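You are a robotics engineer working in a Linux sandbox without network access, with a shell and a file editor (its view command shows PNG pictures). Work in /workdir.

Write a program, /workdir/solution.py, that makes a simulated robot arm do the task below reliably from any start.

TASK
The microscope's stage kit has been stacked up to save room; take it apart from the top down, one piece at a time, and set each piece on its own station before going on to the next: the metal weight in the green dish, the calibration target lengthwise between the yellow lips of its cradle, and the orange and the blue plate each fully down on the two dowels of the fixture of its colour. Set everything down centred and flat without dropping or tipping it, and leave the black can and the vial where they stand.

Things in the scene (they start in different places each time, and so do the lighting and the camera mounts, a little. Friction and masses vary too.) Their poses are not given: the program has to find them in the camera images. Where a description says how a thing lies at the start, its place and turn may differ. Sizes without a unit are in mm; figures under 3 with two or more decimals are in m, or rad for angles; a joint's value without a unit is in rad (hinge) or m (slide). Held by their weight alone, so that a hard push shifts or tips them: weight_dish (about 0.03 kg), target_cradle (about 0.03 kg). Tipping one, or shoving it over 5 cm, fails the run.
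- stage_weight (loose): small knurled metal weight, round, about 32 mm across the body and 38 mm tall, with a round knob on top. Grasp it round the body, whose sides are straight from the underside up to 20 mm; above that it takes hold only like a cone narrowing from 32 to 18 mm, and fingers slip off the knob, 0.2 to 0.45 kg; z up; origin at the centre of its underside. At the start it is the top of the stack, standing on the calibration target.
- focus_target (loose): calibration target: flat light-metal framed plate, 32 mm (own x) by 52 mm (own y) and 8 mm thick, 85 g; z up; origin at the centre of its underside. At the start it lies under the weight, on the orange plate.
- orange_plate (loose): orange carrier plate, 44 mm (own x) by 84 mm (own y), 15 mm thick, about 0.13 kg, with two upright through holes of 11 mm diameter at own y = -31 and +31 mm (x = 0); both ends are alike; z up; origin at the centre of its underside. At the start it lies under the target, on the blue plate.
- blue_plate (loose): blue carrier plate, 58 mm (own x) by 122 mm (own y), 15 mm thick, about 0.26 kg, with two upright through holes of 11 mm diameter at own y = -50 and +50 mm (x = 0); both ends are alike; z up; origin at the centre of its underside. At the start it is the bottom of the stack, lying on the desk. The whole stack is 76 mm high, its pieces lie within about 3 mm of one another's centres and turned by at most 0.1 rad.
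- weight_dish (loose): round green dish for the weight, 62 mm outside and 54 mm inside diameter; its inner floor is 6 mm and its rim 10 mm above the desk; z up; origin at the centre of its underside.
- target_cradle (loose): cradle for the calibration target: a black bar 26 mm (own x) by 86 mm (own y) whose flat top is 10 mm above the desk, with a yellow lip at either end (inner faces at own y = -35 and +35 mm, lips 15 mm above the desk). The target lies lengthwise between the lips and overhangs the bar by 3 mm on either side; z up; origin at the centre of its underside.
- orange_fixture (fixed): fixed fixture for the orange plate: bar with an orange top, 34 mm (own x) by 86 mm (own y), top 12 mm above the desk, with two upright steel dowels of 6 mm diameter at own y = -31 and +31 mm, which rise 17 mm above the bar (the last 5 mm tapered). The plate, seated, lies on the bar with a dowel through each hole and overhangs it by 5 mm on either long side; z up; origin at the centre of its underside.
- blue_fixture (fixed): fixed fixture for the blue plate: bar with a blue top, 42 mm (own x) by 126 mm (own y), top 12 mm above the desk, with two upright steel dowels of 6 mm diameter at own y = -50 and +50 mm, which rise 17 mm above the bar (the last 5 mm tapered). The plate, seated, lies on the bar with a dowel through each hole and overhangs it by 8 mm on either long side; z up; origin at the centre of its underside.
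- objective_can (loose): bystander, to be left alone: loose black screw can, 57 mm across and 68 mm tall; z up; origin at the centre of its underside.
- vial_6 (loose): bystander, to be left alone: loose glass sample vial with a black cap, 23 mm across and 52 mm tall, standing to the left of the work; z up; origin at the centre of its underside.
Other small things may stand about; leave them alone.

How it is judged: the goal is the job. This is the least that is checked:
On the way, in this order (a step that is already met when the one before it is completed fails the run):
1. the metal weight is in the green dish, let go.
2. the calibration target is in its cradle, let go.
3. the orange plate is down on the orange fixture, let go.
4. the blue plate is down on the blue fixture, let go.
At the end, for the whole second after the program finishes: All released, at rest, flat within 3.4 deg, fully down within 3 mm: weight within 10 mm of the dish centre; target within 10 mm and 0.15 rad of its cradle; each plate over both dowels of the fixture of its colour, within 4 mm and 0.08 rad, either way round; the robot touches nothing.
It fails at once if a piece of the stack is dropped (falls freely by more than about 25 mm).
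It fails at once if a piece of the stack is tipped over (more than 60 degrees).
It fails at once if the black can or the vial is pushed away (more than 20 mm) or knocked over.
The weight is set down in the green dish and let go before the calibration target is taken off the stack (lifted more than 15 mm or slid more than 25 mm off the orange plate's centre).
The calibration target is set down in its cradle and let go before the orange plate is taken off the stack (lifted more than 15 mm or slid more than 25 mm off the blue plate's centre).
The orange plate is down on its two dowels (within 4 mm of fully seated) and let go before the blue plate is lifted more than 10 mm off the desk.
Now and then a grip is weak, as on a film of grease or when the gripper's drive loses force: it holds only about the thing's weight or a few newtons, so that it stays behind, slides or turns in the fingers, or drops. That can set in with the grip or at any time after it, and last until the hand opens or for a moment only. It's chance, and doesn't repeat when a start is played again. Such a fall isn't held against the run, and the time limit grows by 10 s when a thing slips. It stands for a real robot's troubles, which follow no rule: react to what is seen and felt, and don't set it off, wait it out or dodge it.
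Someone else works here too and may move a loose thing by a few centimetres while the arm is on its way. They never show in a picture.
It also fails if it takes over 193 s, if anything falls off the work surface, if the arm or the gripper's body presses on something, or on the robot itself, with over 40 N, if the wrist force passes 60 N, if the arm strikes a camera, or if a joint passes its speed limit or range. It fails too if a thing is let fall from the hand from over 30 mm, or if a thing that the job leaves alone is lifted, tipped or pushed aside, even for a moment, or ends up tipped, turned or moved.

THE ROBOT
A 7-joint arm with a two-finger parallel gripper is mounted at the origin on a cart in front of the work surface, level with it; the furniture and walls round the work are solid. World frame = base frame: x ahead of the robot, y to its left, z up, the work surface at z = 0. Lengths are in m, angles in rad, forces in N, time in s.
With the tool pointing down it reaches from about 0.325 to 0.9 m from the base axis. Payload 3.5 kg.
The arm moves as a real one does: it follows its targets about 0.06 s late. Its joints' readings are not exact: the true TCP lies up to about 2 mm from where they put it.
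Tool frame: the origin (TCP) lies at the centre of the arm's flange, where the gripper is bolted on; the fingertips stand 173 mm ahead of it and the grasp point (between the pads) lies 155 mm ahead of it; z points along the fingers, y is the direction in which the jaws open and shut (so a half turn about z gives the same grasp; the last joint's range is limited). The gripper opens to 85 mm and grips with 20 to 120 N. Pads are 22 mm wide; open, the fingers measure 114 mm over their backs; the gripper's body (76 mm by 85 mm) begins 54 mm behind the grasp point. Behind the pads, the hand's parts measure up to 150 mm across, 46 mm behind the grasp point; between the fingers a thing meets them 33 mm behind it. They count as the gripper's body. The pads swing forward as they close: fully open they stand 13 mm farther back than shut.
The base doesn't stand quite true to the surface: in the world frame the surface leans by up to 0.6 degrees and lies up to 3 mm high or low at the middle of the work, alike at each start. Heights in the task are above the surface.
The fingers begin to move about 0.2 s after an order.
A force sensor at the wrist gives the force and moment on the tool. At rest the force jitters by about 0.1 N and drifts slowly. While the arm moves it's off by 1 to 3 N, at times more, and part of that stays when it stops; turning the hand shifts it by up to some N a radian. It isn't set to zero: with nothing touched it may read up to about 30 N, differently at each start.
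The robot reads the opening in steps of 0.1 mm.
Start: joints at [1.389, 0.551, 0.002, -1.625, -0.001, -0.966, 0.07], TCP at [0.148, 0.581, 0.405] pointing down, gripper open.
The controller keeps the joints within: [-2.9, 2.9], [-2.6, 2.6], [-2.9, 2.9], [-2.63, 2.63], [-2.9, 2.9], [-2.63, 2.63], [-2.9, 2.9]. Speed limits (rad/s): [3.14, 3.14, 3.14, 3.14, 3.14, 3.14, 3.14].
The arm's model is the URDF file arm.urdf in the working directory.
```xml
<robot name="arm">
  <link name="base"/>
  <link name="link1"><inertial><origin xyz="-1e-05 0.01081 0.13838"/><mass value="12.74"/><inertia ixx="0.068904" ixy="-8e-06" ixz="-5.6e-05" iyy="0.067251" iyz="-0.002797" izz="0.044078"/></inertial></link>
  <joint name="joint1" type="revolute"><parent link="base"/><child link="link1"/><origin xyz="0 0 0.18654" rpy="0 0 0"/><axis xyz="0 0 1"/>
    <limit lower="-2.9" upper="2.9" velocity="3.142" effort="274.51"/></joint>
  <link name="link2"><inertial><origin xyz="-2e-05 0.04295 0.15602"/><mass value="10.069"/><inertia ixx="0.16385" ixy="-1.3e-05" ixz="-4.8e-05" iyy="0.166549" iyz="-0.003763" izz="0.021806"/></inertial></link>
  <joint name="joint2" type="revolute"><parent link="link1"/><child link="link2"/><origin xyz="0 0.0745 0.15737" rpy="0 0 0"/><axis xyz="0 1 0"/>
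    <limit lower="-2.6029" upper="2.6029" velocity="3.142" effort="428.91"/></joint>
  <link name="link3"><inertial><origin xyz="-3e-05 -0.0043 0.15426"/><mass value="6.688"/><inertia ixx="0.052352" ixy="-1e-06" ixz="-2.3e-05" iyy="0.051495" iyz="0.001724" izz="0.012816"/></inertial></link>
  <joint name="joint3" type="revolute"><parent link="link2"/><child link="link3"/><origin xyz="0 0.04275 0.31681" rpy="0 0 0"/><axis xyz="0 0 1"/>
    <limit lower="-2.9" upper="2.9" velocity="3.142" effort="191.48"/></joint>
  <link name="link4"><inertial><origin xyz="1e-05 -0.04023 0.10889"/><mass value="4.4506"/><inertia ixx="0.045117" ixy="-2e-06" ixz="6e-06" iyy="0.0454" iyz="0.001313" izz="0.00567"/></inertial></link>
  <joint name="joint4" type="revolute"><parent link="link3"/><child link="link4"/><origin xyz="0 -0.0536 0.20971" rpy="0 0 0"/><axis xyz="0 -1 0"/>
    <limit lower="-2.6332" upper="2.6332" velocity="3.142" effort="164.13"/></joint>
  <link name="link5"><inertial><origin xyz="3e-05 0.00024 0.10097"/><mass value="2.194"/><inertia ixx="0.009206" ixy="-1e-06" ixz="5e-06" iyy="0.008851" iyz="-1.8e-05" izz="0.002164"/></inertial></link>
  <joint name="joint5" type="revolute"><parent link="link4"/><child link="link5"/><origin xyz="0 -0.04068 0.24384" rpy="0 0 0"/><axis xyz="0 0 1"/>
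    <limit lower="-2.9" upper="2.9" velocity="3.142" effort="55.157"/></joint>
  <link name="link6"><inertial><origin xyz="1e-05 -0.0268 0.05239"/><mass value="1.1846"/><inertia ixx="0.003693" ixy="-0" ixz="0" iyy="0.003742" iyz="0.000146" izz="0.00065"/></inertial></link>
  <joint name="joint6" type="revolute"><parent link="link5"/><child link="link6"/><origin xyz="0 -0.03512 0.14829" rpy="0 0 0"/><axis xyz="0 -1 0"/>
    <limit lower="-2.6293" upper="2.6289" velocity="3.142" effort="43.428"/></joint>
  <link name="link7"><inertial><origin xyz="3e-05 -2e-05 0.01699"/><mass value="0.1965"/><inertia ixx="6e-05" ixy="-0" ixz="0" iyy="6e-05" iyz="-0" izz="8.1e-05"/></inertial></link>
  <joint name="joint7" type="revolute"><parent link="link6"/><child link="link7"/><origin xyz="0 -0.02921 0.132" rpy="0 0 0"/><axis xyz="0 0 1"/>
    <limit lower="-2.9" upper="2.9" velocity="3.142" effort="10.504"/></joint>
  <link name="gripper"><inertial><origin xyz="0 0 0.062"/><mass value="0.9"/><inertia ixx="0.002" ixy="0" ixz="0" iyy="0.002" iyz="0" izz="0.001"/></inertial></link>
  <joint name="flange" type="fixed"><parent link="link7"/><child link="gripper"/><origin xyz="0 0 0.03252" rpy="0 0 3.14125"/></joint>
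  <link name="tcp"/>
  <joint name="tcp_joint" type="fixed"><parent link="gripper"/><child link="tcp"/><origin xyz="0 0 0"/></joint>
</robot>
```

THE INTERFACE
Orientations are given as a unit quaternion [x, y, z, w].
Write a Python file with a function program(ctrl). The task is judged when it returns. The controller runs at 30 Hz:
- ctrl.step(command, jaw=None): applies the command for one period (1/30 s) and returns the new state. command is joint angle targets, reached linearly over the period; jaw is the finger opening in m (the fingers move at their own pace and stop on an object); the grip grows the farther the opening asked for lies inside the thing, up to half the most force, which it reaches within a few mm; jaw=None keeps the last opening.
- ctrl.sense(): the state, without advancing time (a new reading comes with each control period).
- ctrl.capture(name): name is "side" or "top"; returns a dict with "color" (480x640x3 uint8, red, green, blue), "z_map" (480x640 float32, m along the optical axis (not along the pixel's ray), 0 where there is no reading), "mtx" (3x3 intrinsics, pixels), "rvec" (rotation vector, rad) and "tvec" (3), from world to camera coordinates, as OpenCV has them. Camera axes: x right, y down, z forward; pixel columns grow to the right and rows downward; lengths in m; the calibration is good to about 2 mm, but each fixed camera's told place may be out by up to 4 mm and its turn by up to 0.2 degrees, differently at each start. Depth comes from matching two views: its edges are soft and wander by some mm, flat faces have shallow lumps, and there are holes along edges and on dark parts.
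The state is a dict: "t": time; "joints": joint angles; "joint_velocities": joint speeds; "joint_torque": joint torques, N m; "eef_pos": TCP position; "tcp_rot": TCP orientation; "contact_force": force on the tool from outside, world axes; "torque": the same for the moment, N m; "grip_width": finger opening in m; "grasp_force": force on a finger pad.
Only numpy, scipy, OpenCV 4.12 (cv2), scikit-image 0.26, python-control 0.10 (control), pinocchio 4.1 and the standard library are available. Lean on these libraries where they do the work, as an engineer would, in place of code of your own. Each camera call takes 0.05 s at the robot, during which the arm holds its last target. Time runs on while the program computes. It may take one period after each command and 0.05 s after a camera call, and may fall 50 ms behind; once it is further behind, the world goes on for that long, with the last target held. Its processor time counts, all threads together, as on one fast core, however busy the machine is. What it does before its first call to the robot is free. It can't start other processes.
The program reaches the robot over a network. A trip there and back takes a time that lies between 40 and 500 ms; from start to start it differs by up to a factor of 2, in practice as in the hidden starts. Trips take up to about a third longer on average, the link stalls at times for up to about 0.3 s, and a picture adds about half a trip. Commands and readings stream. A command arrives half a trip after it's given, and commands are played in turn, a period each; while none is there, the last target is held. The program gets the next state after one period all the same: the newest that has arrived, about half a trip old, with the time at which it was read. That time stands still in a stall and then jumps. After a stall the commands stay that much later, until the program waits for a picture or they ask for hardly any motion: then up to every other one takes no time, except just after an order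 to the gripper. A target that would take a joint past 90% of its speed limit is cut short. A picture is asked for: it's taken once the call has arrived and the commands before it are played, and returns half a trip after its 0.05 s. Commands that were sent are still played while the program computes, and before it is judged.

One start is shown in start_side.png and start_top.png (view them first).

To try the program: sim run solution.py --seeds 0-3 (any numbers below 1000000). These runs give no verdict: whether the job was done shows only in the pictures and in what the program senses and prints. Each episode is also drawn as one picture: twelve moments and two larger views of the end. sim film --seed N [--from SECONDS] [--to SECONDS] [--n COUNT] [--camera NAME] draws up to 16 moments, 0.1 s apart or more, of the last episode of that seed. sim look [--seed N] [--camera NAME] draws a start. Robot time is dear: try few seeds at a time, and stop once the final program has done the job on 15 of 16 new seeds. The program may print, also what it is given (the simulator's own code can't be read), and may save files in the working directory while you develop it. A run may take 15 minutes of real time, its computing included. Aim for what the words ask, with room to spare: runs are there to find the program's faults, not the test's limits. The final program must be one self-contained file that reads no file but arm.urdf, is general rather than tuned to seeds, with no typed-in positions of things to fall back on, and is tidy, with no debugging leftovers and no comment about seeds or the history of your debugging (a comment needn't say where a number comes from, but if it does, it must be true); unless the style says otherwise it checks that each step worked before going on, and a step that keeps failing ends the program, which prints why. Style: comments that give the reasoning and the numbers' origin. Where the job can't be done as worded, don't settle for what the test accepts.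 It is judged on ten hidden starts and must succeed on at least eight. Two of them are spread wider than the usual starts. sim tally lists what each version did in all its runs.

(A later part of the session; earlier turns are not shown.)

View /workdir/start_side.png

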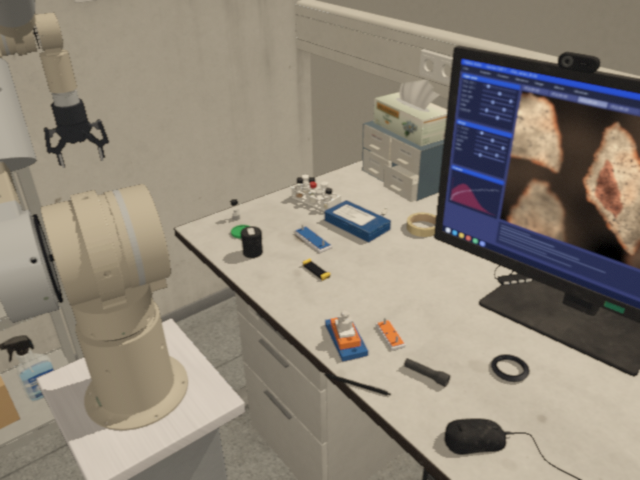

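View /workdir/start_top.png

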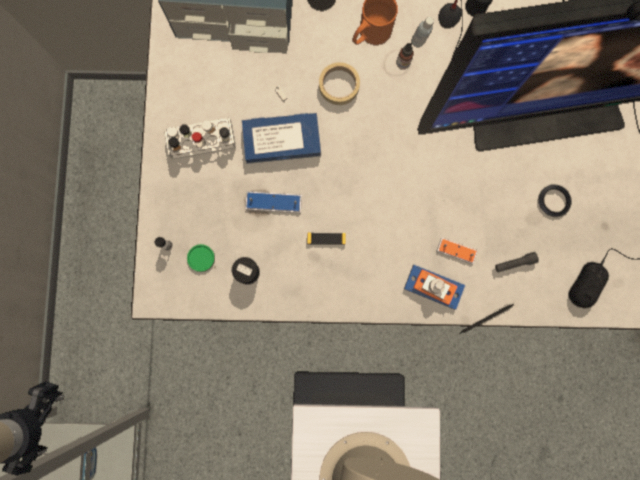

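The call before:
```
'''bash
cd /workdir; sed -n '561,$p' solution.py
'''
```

```text
            for normal in np.array([[1, 0], [-1, 0], [0, 1], [0, -1]]):
                along = np.abs(normal[::-1])
                span = along @ half - 3 * MM    # blur rounds the corners
                for s in np.linspace(-span, span, int(span / MM)):
                    points.append(normal * half + s * along)
                    normals.append(normal)
            points, normals = np.array(points), np.array(normals, float)
        if cover is not None:
            bare = ~inside(cover, points, 5 * MM)
            points, normals = points[bare], normals[bare]
        # Channel mixes that rise into the thing; those for paint are blind to shadows.
        mix = {"blue": [-1, 0, 1], "warm": [1, 0, -1], "green": [-0.5, 1, -0.5], "lips": [0, 0, -1], "metal": [0, 0, 1]}[thing.colour]
        steps = np.arange(-8, 8.1, 0.5) * MM
        pose = pose.copy()
        for window in (6 * MM, 4 * MM, 3 * MM):
            arm, out = points @ rot2(pose[2]).T, normals @ rot2(pose[2]).T
            # A side face that the camera sees is darker than the top and counts as
            # about two thirds coloured, so there the edge appears that far down.
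            facing = np.sum(out * (self.camera.eye[:2] - pose[:2]), axis=1) > 0
            z = base + thing.top - facing * 0.65 * thing.side
            xy = pose[:2] + arm[:, None] + steps[:, None] * out[:, None]
            slope = -np.gradient(self.camera.sample(self.rgb, np.dstack([xy, np.repeat(z[:, None], len(steps), 1)])), axis=1)
            edge = np.maximum(slope @ mix, 0)
            peak = steps[np.argmax(edge * (np.abs(steps) <= window), axis=1)]
            mass = (edge ** 2 + 1e-12) * (np.abs(steps - peak[:, None]) < 3.1 * MM)
            offset = mass @ steps / mass.sum(axis=1)
            strength = np.sqrt(mass.sum(axis=1))
            trust = np.minimum(strength / np.median(strength), 1.0)
            # Unknowns: shift, turn, and a growth all round that takes up the blur's bias.
            design = np.c_[out, arm[:, 0] * out[:, 1] - arm[:, 1] * out[:, 0], np.ones(len(out))]
            # The weak pull of each to zero keeps the fit sane when edges are missing.
            design = np.vstack([trust[:, None] * design, np.diag([0.5, 0.5, 0.01, 2.0])])
            wanted = np.r_[trust * offset, np.zeros(4)]
            fit = optimize.least_squares(lambda d: design @ d - wanted, np.zeros(4), jac=lambda d: design,
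                                         loss="soft_l1", f_scale=0.5 * MM, gtol=None, ftol=1e-4)
            pose += fit.x[:3] * [1, 1, not thing.round]
        return pose, np.median(np.abs(fit.fun))


def hand_offset(view, empty, hand):
    """How far along its jaw axis the hand appears from where the arm has it, and how
    sure that is.  Seen from within its plane of symmetry the black hand is its own
    mirror image, so no model of it is needed: the mirror line is sought."""
    cell = 0.5 * MM
    back, across = np.meshgrid(np.arange(-70 * MM, 0, 2 * cell), np.arange(-170, 171) * cell, indexing="ij")
    points = hand.translation + back[..., None] * hand.rotation[:, 2] + across[..., None] * hand.rotation[:, 1]
    brightness = view.camera.sample(view.rgb.max(axis=-1), points)
    # Count only what is nearly as black as the hand, so that its shadow drops out,
    # and only over a background that was bright.
    black = np.percentile(brightness, 10)
    dark = 1 - ramp(brightness, black + 0.06, black + 0.26)
    usable = ndimage.minimum_filter(empty.camera.sample(empty.rgb.max(axis=-1), points), 7) > black + 0.35
    shifts = np.arange(-60, 61)
    mismatch = []
    for shift in shifts:
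        mirrored = np.roll(dark[:, ::-1], shift, axis=1)
        both = usable & np.roll(usable[:, ::-1], shift, axis=1)
        mismatch.append(np.sum(both * (dark - mirrored) ** 2) / (np.sum(both * (dark ** 2 + mirrored ** 2)) + 1e-6))
    best = int(np.argmin(mismatch))
    return shifts[best] * cell / 2, mismatch[best]


# ---------------------------------------------------------------- routes

def spread(heights, radius):
    """The greatest height within `radius` of each coarse cell."""
    size = 2 * round(radius / COARSE.cell) + 1
    return cv2.dilate(heights.astype(np.float32), cv2.getStructuringElement(cv2.MORPH_ELLIPSE, (size, size)))


class Terrain:
    """What stands on the desk: low things to pass over, and a wall (the monitor) to go round."""

    def __init__(self, view):
        relief = np.nan_to_num(view.relief)
        wall = relief > TRAVEL_Z - 10 * MM
        self.to_wall = np.ones(COARSE.shape)
        self.wall_bottom = 0.0
        if wall.any():
            self.to_wall = (ndimage.distance_transform_edt(~wall) - ndimage.distance_transform_edt(wall)) * COARSE.cell
            # The screen hangs clear of the desk; its lowest points show how far.
            points = view.points[wall[COARSE.index(view.points)]]
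            self.wall_bottom = np.percentile(points[points[:, 2] > 60 * MM, 2], 1)
        # Under the screen, and in depth's fringe round it, only its foot is left.
        self.heights = np.where(self.to_wall < 12 * MM, np.minimum(relief, 30 * MM), relief).clip(0)
        rgb = view.plan(0.0)[FINE.index(COARSE.xy)]
        # Things too flat for the depth picture still show as dark or coloured.
        marked = (rgb.max(axis=-1) < 0.42) | (np.ptp(rgb, axis=-1) > 0.3)
        self.off_desk = spread(relief < -30 * MM, 5 * MM) > 0
        self.taken = ndimage.binary_opening(self.heights > 8 * MM) | marked | self.off_desk

    @property
    def room(self):
        """Distance from each cell to the nearest thing."""
        return ndimage.distance_transform_edt(~self.taken) * COARSE.cell

    def remove(self, thing, pose, base):
        """Take a piece that is about to be lifted out of the map; depth blurs it by 15 mm."""
        own = COARSE.footprint(thing, pose, 15 * MM)
        self.heights[own] = np.minimum(self.heights[own], base)
        if base == 0:
            self.taken[own] = False

    def wall_gap(self, spheres):
        """Least distance from the spheres to the wall, beside it or under it."""
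        cells = (spheres[:, :2] - Grid.LOW) / COARSE.cell
        beside = ndimage.map_coordinates(self.to_wall, cells.T, order=1, mode="nearest")
        return np.min(np.maximum(beside, self.wall_bottom - spheres[:, 2]) - spheres[:, 3])

    def away_from_wall(self, xy):
        slope = np.gradient(ndimage.gaussian_filter(self.to_wall, 2))
        return unit(np.array([axis[COARSE.index(xy)] for axis in slope]) + 1e-9)

    def crowding(self, skip):
        """A function telling how much room spheres lack beside the low things outside the
        mask `skip`.  Flat things want 3 mm; those that could be tipped want 12 mm."""
        cells = ndimage.binary_opening(self.heights > 8 * MM) & ~skip      # under 8 mm is noise
        xy, heights = COARSE.xy[cells], self.heights[cells]
        wanted = 3 * MM + 9 * MM * ramp(heights, 20 * MM, 45 * MM)

        def lack(spheres):
            gaps = np.hypot(cdist(spheres[:, :2], xy), np.maximum(spheres[:, 2:3] - heights, 0)) - spheres[:, 3:]
            return np.max(wanted - gaps, initial=0.0)
        return lack

    def rise_over(self, path, margin):
        """How far each set of spheres along a path must rise to pass the low things by `margin`."""
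        heights = np.where(self.heights < 8 * MM, -1.0, self.heights)
        thin, thick = spread(heights, 14 * MM + margin), spread(heights, 40 * MM + margin)
        cells = COARSE.index(path)
        under = np.where(path[..., 3] < 20 * MM, thin[cells], thick[cells])
        return np.max(under + margin - path[..., 2] + path[..., 3], axis=-1).clip(0)

    def free_spot(self, near, room):
        """The spot nearest to `near` with `room` all round, or with the most there is."""
        reach = np.linalg.norm(COARSE.xy, axis=-1)
        cost = np.linalg.norm(COARSE.xy - near[:2], axis=-1) + 20 * np.maximum(room - self.room, 0)
        cost[(reach < 0.40) | (reach > 0.72) | (self.to_wall < 0.13)] = np.inf
        return COARSE.xy[np.unravel_index(cost.argmin(), cost.shape)]

    def route(self, start, goal, radius, floor):
        """Points (x, y, height of the underside) from start to goal for a load of
        this radius.  The route keeps low and over bare desk where it can, so that a
        piece that slips has a short fall and lands flat, harming nothing."""
        need = np.maximum(spread(self.heights, radius + 15 * MM) + 14 * MM, floor)
        room = self.room
        # Cost per step, in units of a step over open desk.
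        cost = (1 + 6 * (1 - ramp(room, radius, radius + 45 * MM)) + 10 * (room < radius / 2) + 400 * (need - floor)
                + 100 * spread(self.off_desk, 30 * MM) + 200 * (1 - ramp(self.to_wall, 0.0, 0.13)))
        cost[np.linalg.norm(COARSE.xy, axis=-1) < 0.35] += 1000
        cells, _ = route_through_array(cost, COARSE.index(start), COARSE.index(goal))
        line = np.vstack([start[:2], COARSE.xy[tuple(np.transpose(cells))], goal[:2]])
        line = ndimage.gaussian_filter1d(line, 4, axis=0, mode="nearest")
        line = np.vstack([start[:2], line[::3], goal[:2]])
        return np.c_[line, need[COARSE.index(line)]]


# ---------------------------------------------------------------- one piece

@dataclass(frozen=True)
class Grip:
    """How a piece is held: how far from its middle, and with the hand leaning how much."""
    move: Move
    shift: float
    lean: float
    high: float = 0.0     # by how much something kept the fingers from going all the way down

    @property
    def offset(self):
        """The hand's pose from the piece's underside: along the piece, and up.  The pads
        are 22 mm wide; leaning, their lower corner is what holds and what must stay clear."""
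        ahead = pad_retreat(self.move.piece.width)
        return (self.shift - (8 * MM + ahead) * np.sin(self.lean),
                self.move.tips + self.high + 11 * MM * abs(np.sin(self.lean)) - ahead * np.cos(self.lean))

    def hand(self, xy, z, yaw):
        along, up = self.offset
        return np.r_[xy[:2] + along * rot2(yaw)[:, 0], z + up, yaw, self.lean]

    def piece(self, hand):
        along, up = self.offset
        return np.r_[hand[:2] - along * rot2(hand[3])[:, 0], hand[2] - up]


class Transfer:
    """One attempt at taking a piece to its station."""

    def __init__(self, job, move, pose, base, station, layers, by_feel):
        self.job, self.arm, self.move, self.piece = job, job.arm, move, move.piece
        self.pose, self.base, self.station = pose, base, station
        self.by_feel = by_feel      # for a piece that may lie close to something else
        self.blocked = False        # set when the fingers find no room beside it
        self.opening = self.piece.width + (22 if self.piece.round else 12 if by_feel else 16) * MM
        self.released = self.piece.width + 10 * MM
        self.hover = 48 * MM if self.piece is WEIGHT else 33 * MM   # rise that takes the tips well over it
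        self.terrain = Terrain(job.top)
        self.terrain.remove(self.piece, pose, base)
        # What the piece lies on is meant to be close to the fingers; all else is in the way.
        under = [(thing, where) for thing, where, height in layers + [(move.station, station, move.seat)] if 0 < height <= base]
        own = COARSE.footprint(self.piece, pose, 8 * MM)
        for thing, where in under:
            own |= COARSE.footprint(thing, where, 15 * MM)
        self.crowding_at_piece = self.terrain.crowding(own)
        self.crowding_at_station = self.terrain.crowding(own | COARSE.footprint(move.station, station, 15 * MM))
        self.grip, self.pick_yaw, self.place_yaw = self.choose_grip()

    # -- planning

    def turns(self, grip, pose, z, opening, crowding):
        """(cost, yaw, gap to the wall) of each way round that the hand can stand at a place.
        The cost is in mm of missing room, plus a little for what is merely less handy."""
        bearing = np.arctan2(pose[1], pose[0])
        yaws = bearing + np.arange(12) * np.pi / 6 if self.piece.round else pose[2] + np.array([0, np.pi])
        options = []
        for yaw in bearing + (yaws - bearing + np.pi) % (2 * np.pi) - np.pi:
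            try:
                joints = self.arm.joints_for(at_height(grip.hand(pose, z, yaw), TRAVEL_Z))
                low, high = (self.arm.spheres(grip.hand(pose, z + up, yaw), opening) for up in (0, self.hover))
            except Failure:
                continue
            if abs(joints[6]) < 2.5:
                gap = min(self.terrain.wall_gap(low), self.terrain.wall_gap(high))
                cost = 3 * max(10 - gap / MM, 0) + 1.5 * crowding(low) / MM
                options.append((cost + 0.1 * abs(joints[6]) + 3 * max(-grip.lean * np.sin(yaw), 0), yaw, gap))
        return options

    def choose_grip(self):
        """The middle of the piece with an upright hand, unless that lacks room at either
        end of the way; then the least shift and lean that make room."""
        piece, move = self.piece, self.move
        shifts = [0.0] if piece.round else np.linspace(-1, 1, 7) * (piece.length / 2 - 14 * MM)
        leans = np.radians(np.arange(-30, 31, 10) if piece.round else [-55, -45, -30, -15, 0, 15, 30, 45, 55])
        grips = sorted(((8 * abs(lean) + 0.1 * abs(shift) / MM, Grip(move, shift, lean))
                        for shift in shifts for lean in leans), key=lambda entry: entry[0])
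        best = (np.inf, None, None, None, -np.inf)
        for price, grip in grips:
            if price >= best[0]:
                break
            ends = self.turns(grip, self.station, move.seat, self.released, self.crowding_at_station)
            for cost, yaw, gap in self.turns(grip, self.pose, self.base, self.opening, self.crowding_at_piece):
                for end_cost, end_yaw, end_gap in ends:
                    total = price + cost + end_cost + 0.3 * abs(end_yaw - yaw)
                    if total < best[0]:
                        best = (total, grip, yaw, end_yaw, min(gap, end_gap))
        if best[4] < -5 * MM:       # the map errs by about this much, on the safe side
            raise Failure(f"there is no room for the hand to take the {piece.name} to its station")
        return best[1:4]

    def standoff(self, hand):
        """The hand's pose, moved out from the wall until it is free to rise and stand upright."""
        step = np.r_[15 * MM * self.terrain.away_from_wall(hand), 0, 0, 0]
        for k in range(12):
            high = at_height(hand + k * step, TRAVEL_Z)
            if min(self.terrain.wall_gap(self.arm.spheres(p, self.opening)) for p in (high, high * [1, 1, 1, 1, 0])) > 25 * MM:
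                break
        return hand + k * step

    def cleared(self, poses):
        """A path of hand poses, raised where the hand would come within 12 mm of a low thing."""
        poses = np.array(poses)
        spheres = np.array([self.arm.spheres(p, max(self.arm.jaw, self.piece.width)) for p in poses])
        z = ndimage.maximum_filter1d(poses[:, 2] + self.terrain.rise_over(spheres, 12 * MM), 3)
< truncated lines 263-377 >
...ce[:2]) > max(3.0, 0.4 * force[2])
            # Below the tapers (12 mm) only the bar can stop it: it has slid in the fingers.
            if short < 2 * MM or (short < 10 * MM and not pushed):
                return
            if not pushed and not ring:
                break
            pose = at_height(arm.pose, arm.pose[2] + 1.5 * MM)
            aside = pose[:2] + 1.2 * MM * unit(force[:2]) if pushed else ring.pop(0)
            arm.move(np.array([pose, np.r_[aside, pose[2:]]]), 0.02, 0.2)
            arm.wait(0.4)       # until the readings show the load gone
        raise Retry(f"it stops {short / MM:.0f} mm short of its seat")

    def set_aside(self):
        """Put a doubtfully held piece down, to be gripped afresh: back where it came
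        from if it is still over that place, else on the nearest bare desk."""
        arm, level = self.arm, self.base
        arm.held = None
        here = self.grip.piece(arm.pose)
        if distance(here, self.pose) > 4 * MM:
            level, spot = 0.0, self.terrain.free_spot(here, reach_of(self.piece) + 10 * MM)
            if distance(here, spot) > COARSE.cell:
                self.carry(spot, arm.pose[3])
        level += self.grip.offset[1]
        if arm.holding and arm.pose[2] > level + 20 * MM:
            arm.move_z(level + 16 * MM, 0.08)
        if arm.holding:
            arm.press(level - 2 * MM, arm.tare())

    def deliver(self):
        arm = self.arm
        self.lift()
        try:
            self.carry(self.station, self.place_yaw)
            if self.move.station not in self.job.fixtures:
                self.follow_station()
            self.seat()
        except Slip as slip:
            # With the piece still in hand and all but there, its station is the nearest place for it.
            left = distance(self.grip.piece(arm.pose), self.station)
            if not arm.holding or left > 30 * MM:
                raise
            self.job.log(f"{self.piece.name}: {slip} over its station")
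            if left > 0.2 * MM and self.grip.piece(arm.pose)[2] > self.move.carry - 1 * MM:
                self.carry(self.station, self.place_yaw)
            self.seat()

    def run(self):
        """However it goes, this ends with the hand empty and free to rise."""
        arm, gripped = self.arm, False
        try:
            self.pick()
            gripped = True
            self.deliver()
        except (Slip, Retry) as trouble:
            self.job.log(f"{self.piece.name}: {trouble}")
            if gripped and arm.holding:
                self.set_aside()
        arm.set_jaw(max(arm.jaw, self.released))
        if distance(self.standoff(arm.pose), arm.pose) > 0:
            level = self.move.seat if distance(arm.pose, self.station) < distance(arm.pose, self.pose) else self.base
            arm.move_z(max(arm.pose[2], level + self.grip.offset[1] + self.hover), 0.1)
            self.back_off()


# ---------------------------------------------------------------- the job

class Job:
    def __init__(self, ctrl, model):
        self.ctrl, self.arm = ctrl, Arm(ctrl, model)
        top, side = ctrl.capture("top"), ctrl.capture("side")
        self.cameras = {"top": Camera(top), "side": Camera(side)}
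        self.first = self.top = View(self.cameras["top"], top)
        self.side = View(self.cameras["side"], side)
        # Each camera may be turned by 0.2 degrees: average their idea of the desk.
        self.arm.desk = plane_frame((self.cameras["top"].plane + self.cameras["side"].plane) / 2)
        self.park = self.arm.pose       # at the start the arm hides nothing
        self.fixtures = {}
        self.placed = {}                # piece: its pose on its station

    def log(self, text):
        print(f"{self.arm.state['t']:6.1f} s  {text}")

    def picture(self, name):
        frame = self.ctrl.capture(name)
        self.arm.state = self.ctrl.sense()
        return View(self.cameras[name], frame)

    def look(self):
        """Clear the view and take new pictures."""
        self.arm.travel(self.park)
        self.top, self.side = self.picture("top"), self.picture("side")

    # -- calibration

    def sight_hand(self):
        """Show the hand to the top camera at three places across the arm's range,
        leaning to one side and then to the other, which gives two directions at
        each.  Returns (point, jaw axis, pixel at which it appeared), in the base frame."""
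        arm, camera = self.arm, self.cameras["top"]
        arm.jaw = 50 * MM
        places = [(0.62, 0.64), (0.22, 0.60), (-0.2, 0.58)]      # bearing, reach
        sightings = []
        for lean, tour in ((-1, places), (1, places[::-1])):
            for i, (bearing, reach) in enumerate(tour):
                point = np.array([reach * np.cos(bearing), reach * np.sin(bearing), TRAVEL_Z + 10 * MM])
                sight = unit(camera.eye - point)
                jaw = unit(np.cross(sight, [np.cos(bearing + 0.9 * lean), np.sin(bearing + 0.9 * lean), 0]))
                fingers = unit(np.cross(jaw, sight) - sight)    # 45 degrees off the line of sight
                frame = pin.SE3(np.column_stack([np.cross(jaw, fingers), jaw, fingers]), point)
                # Joint 3 swings the bulky elbow out of the line of sight.
                q = arm.inverse(frame, np.array([bearing - 0.5 * lean, 0.7, 0.1 + 0.3 * lean, -2.0, 1.5 * lean, -0.7, 0]), 2)
                # Change sides by way of a raised, upright hand, lest the fingers dip.
                upright = [arm.joints_for(np.r_[point[:2], 0.2, bearing, 0])] if i == 0 and sightings else []
                arm.follow(upright + [q], 0.7)
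                arm.wait(0.2)
                view = self.picture("top")
                hand = arm.forward(np.array(arm.state["joints"]))
                offset, mismatch = hand_offset(view, self.first, hand)
                if mismatch < 0.2:
                    middle, axis = hand.translation - 35 * MM * hand.rotation[:, 2], hand.rotation[:, 1]
                    pixel = project(camera.pose, camera.mtx, middle + offset * axis)
                    sightings.append((arm.desk.act(middle), arm.desk.rotation @ axis, pixel))
        if len(sightings) < 4:
            raise Failure("the top camera does not see the hand well enough to be calibrated")
        arm.jaw = 0.0
        arm.follow([arm.joints_for(np.r_[point[:2], 0.2, bearing + 0.5, 0])], 0.7)
        return sightings

    def touch_desk(self, near):
        """Feel the desk with shut fingers and set the desk frame's height by it."""
        arm = self.arm
        spot = Terrain(self.top).free_spot(near, 80 * MM)
        arm.travel(np.r_[spot, TRAVEL_Z, np.arctan2(spot[1], spot[0]), 0])
        arm.move_z(10 * MM, 0.2)    # the cameras have the desk within about 6 mm
        if arm.press(-12 * MM, arm.tare()) is None:
            raise Failure("the desk was not felt where the cameras show it")
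        arm.desk = arm.desk * pin.SE3(np.eye(3), np.array([0, 0, arm.sensed[2]]))
        arm.move_z(30 * MM, 0.15)
        return spot

    def calibrate(self):
        """The told camera pose and the arm may disagree by 10 mm, and a hole leaves
        its dowel 2.5 mm: fit a correction to the camera's pose."""
        camera = self.cameras["top"]
        sightings = self.sight_hand()
        self.look()
        spot = self.touch_desk(self.top.find(ORANGE, 15 * MM, cover=TARGET))
        desk = self.arm.desk
        seen_desk = camera.told.act(np.r_[spot, camera.plane @ np.r_[spot, 1]])

        def corrected(d):
            return pin.SE3(pin.exp3(d[3:]), d[:3]) * camera.told

        def misses(d):
            for point, axis, pixel in sightings:
                here, beside = project(corrected(d), camera.mtx, np.array([point, point + MM * axis]))
                yield (pixel - here) @ (beside - here) / np.sum((beside - here) ** 2)

        def residuals(d):
            # Each term over its likely error: hand 0.5 mm, depth 2 mm, told pose 3 mm and 2 mrad.
            height = desk.actInv(corrected(d).actInv(seen_desk))[2]
            return np.r_[np.array(list(misses(d))) / 0.5, height / (2 * MM), d[:3] / (3 * MM), d[3:] / 2e-3]

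        fit = optimize.least_squares(residuals, np.zeros(6), x_scale=1e-3, loss="soft_l1", f_scale=2.0)
        camera.pose = corrected(fit.x) * desk
        miss = np.median(np.abs(list(misses(fit.x))))
        if miss > 1.5:
            raise Failure(f"camera and arm still disagree by {miss:.1f} mm")
        self.log(f"camera fitted to the hand within {miss:.1f} mm")
        self.first = self.top = View(camera, self.top.frame)
        for fixture in (ORANGE_FIXTURE, BLUE_FIXTURE):
            self.fixtures[fixture] = self.first.find(fixture)
        self.align_side()

    def align_side(self):
        """Shift the side camera until it has the stations where the top camera has them."""
        shifts = []
        for station in (ORANGE_FIXTURE, BLUE_FIXTURE, DISH, CRADLE):
            try:
                shifts.append((self.side.find(station) - self.first.find(station))[:2])
            except Failure:     # hidden behind the can
                continue
        shifts = [shift for shift in shifts if np.linalg.norm(shift) < 25 * MM]
        if shifts:
            camera = self.cameras["side"]
            camera.pose = camera.pose * pin.SE3(np.eye(3), np.r_[np.median(shifts, axis=0), 0.0])

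    # -- seeing where things are

    def station_of(self, move):
        if move.station in self.fixtures:
            return self.fixtures[move.station]
        return self.top.find(move.station, cover=move.piece)

    def stack_under(self, move):
        """(thing, pose, height of its top) of the pieces whose turn is yet to come, from the bottom."""
        if move.piece is BLUE or move.piece in self.placed:
            return []
        # A half-hidden plate could be taken for its fixture.
        elsewhere = ~np.any([FINE.footprint(*fixture) for fixture in self.fixtures.items()], axis=0)
        if move.piece is ORANGE:
            return [(BLUE, self.top.find(BLUE, cover=TARGET, allowed=elsewhere), 15 * MM)]
        orange = self.top.find(ORANGE, 15 * MM, cover=TARGET, allowed=elsewhere)
        layers = [(BLUE, orange, 15 * MM), (ORANGE, orange, 30 * MM)]      # the two lie within 3 mm
        if move.piece is WEIGHT:
            layers.append((TARGET, self.top.refine(TARGET, orange, 30 * MM)[0], 38 * MM))
        return layers

    def locate(self, move, station, layers):
        """A piece's pose and the height of its underside, wherever it has got to."""
        top, piece = self.top, move.piece
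        if piece.colour == "metal":
            nowhere = np.zeros(FINE.shape, bool)
            stack = FINE.footprint(BLUE, layers[0][1], 5 * MM) if layers else nowhere
            other = TARGET if piece is WEIGHT else WEIGHT
            avoid = FINE.footprint(other, self.placed[other], 12 * MM) if other in self.placed else nowhere
            pose = top.find_metal(piece, self.first, stack, avoid)
        else:
            # A plate scores about 0.9, its bare fixture 0.65.
            pose = top.find(piece, move.level, least=0.7)
        # Known heights are better than depth, which only says when none of them fits.
        base = 0.0
        for thing, where, height in layers + [(move.station, station, move.seat)]:
            if inside(thing, (pose[:2] - where[:2]) @ rot2(where[2])):
                base = height
        seen = top.face_height(piece, pose) - (WEIGHT_IN_DEPTH if piece is WEIGHT else piece.top)
        if abs(seen - base) > (11 if piece is WEIGHT else 8) * MM:
            base = max(seen, 0.0)
        if piece is WEIGHT and base == move.level:
            # On the target the weight has no edge to fit.  Depth has it to about 5 mm,
            # so the target's middle, if it agrees, counts for more.
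            middle = layers[-1][1]
            return (0.7 * middle + 0.3 * pose if distance(pose, middle) < 9 * MM else pose), base
        fitted, misfit = top.refine(piece, pose, base)
        # Upright, the weight fits its circle to 0.35 mm; on its side it is lower and fits to 0.9 mm.
        if piece is WEIGHT and misfit > 0.65 * MM:
            if base == move.seat and distance(pose, station) < 20 * MM and seen < base - 2 * MM:
                raise Failure("the weight seems to lie on its side in the dish")
            return pose, base
        return fitted, base

    def is_placed(self, move, pose, base, station):
        """At its seat's height, and off by less than the tolerance all along its length?"""
        turn = 0.0 if move.piece.round else half_turn(pose[2] - station[2])
        ends = np.outer([-1, 1], rot2(station[2])[:, 1]) * turn * 0.4 * move.piece.length
        off = np.linalg.norm(pose[:2] - station[:2] + ends, axis=1).max()
        slack = 1.2 if move.piece in self.placed else 1.0      # noise must not undo an earlier verdict
        return base == move.seat and off < slack * move.tolerance and abs(turn) < slack * 0.09

    # -- the work

    def place(self, move):
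        """Work at a piece until the top camera shows it on its station."""
        blocked = False
        for attempt in range(ATTEMPTS + 1):
            station, layers = self.station_of(move), self.stack_under(move)
            pose, base = self.locate(move, station, layers)
            if self.is_placed(move, pose, base, station):
                self.log(f"the {move.piece.name} is in place, {distance(pose, station) / MM:.1f} mm off centre")
                self.placed[move.piece] = pose
                return
            if attempt == ATTEMPTS:
                break
            if blocked and move.piece is TARGET:
                # It alone is short enough to be taken by its ends, to where there is room.
                endwise = replace(move, piece=replace(TARGET, length=TARGET.width, width=TARGET.length), seat=0.0)
                pose[2] += np.pi / 2
                spot = np.r_[Terrain(self.top).free_spot(pose, 60 * MM), pose[2]]
                transfer = Transfer(self, endwise, pose, base, spot, layers, by_feel=True)
            else:
                as_stacked = attempt == 0 and base == move.level and move.piece not in self.placed
                transfer = Transfer(self, move, pose, base, station, layers, by_feel=not as_stacked)
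            transfer.run()
            blocked = transfer.blocked and not blocked
            self.look()
        raise Failure(f"the {move.piece.name} is not in place after {ATTEMPTS} attempts")

    def run(self):
        self.calibrate()
        # The second round checks that later work has disturbed nothing.
        for move in MOVES + MOVES[:-1]:
            self.place(move)
        self.log("done")


def program(ctrl):
    model = pin.buildModelFromUrdf("arm.urdf")
    cv2.setNumThreads(1)
    try:
        Job(ctrl, model).run()
    except (Failure, Retry) as reason:
        print(f"stopped: {reason}")
```

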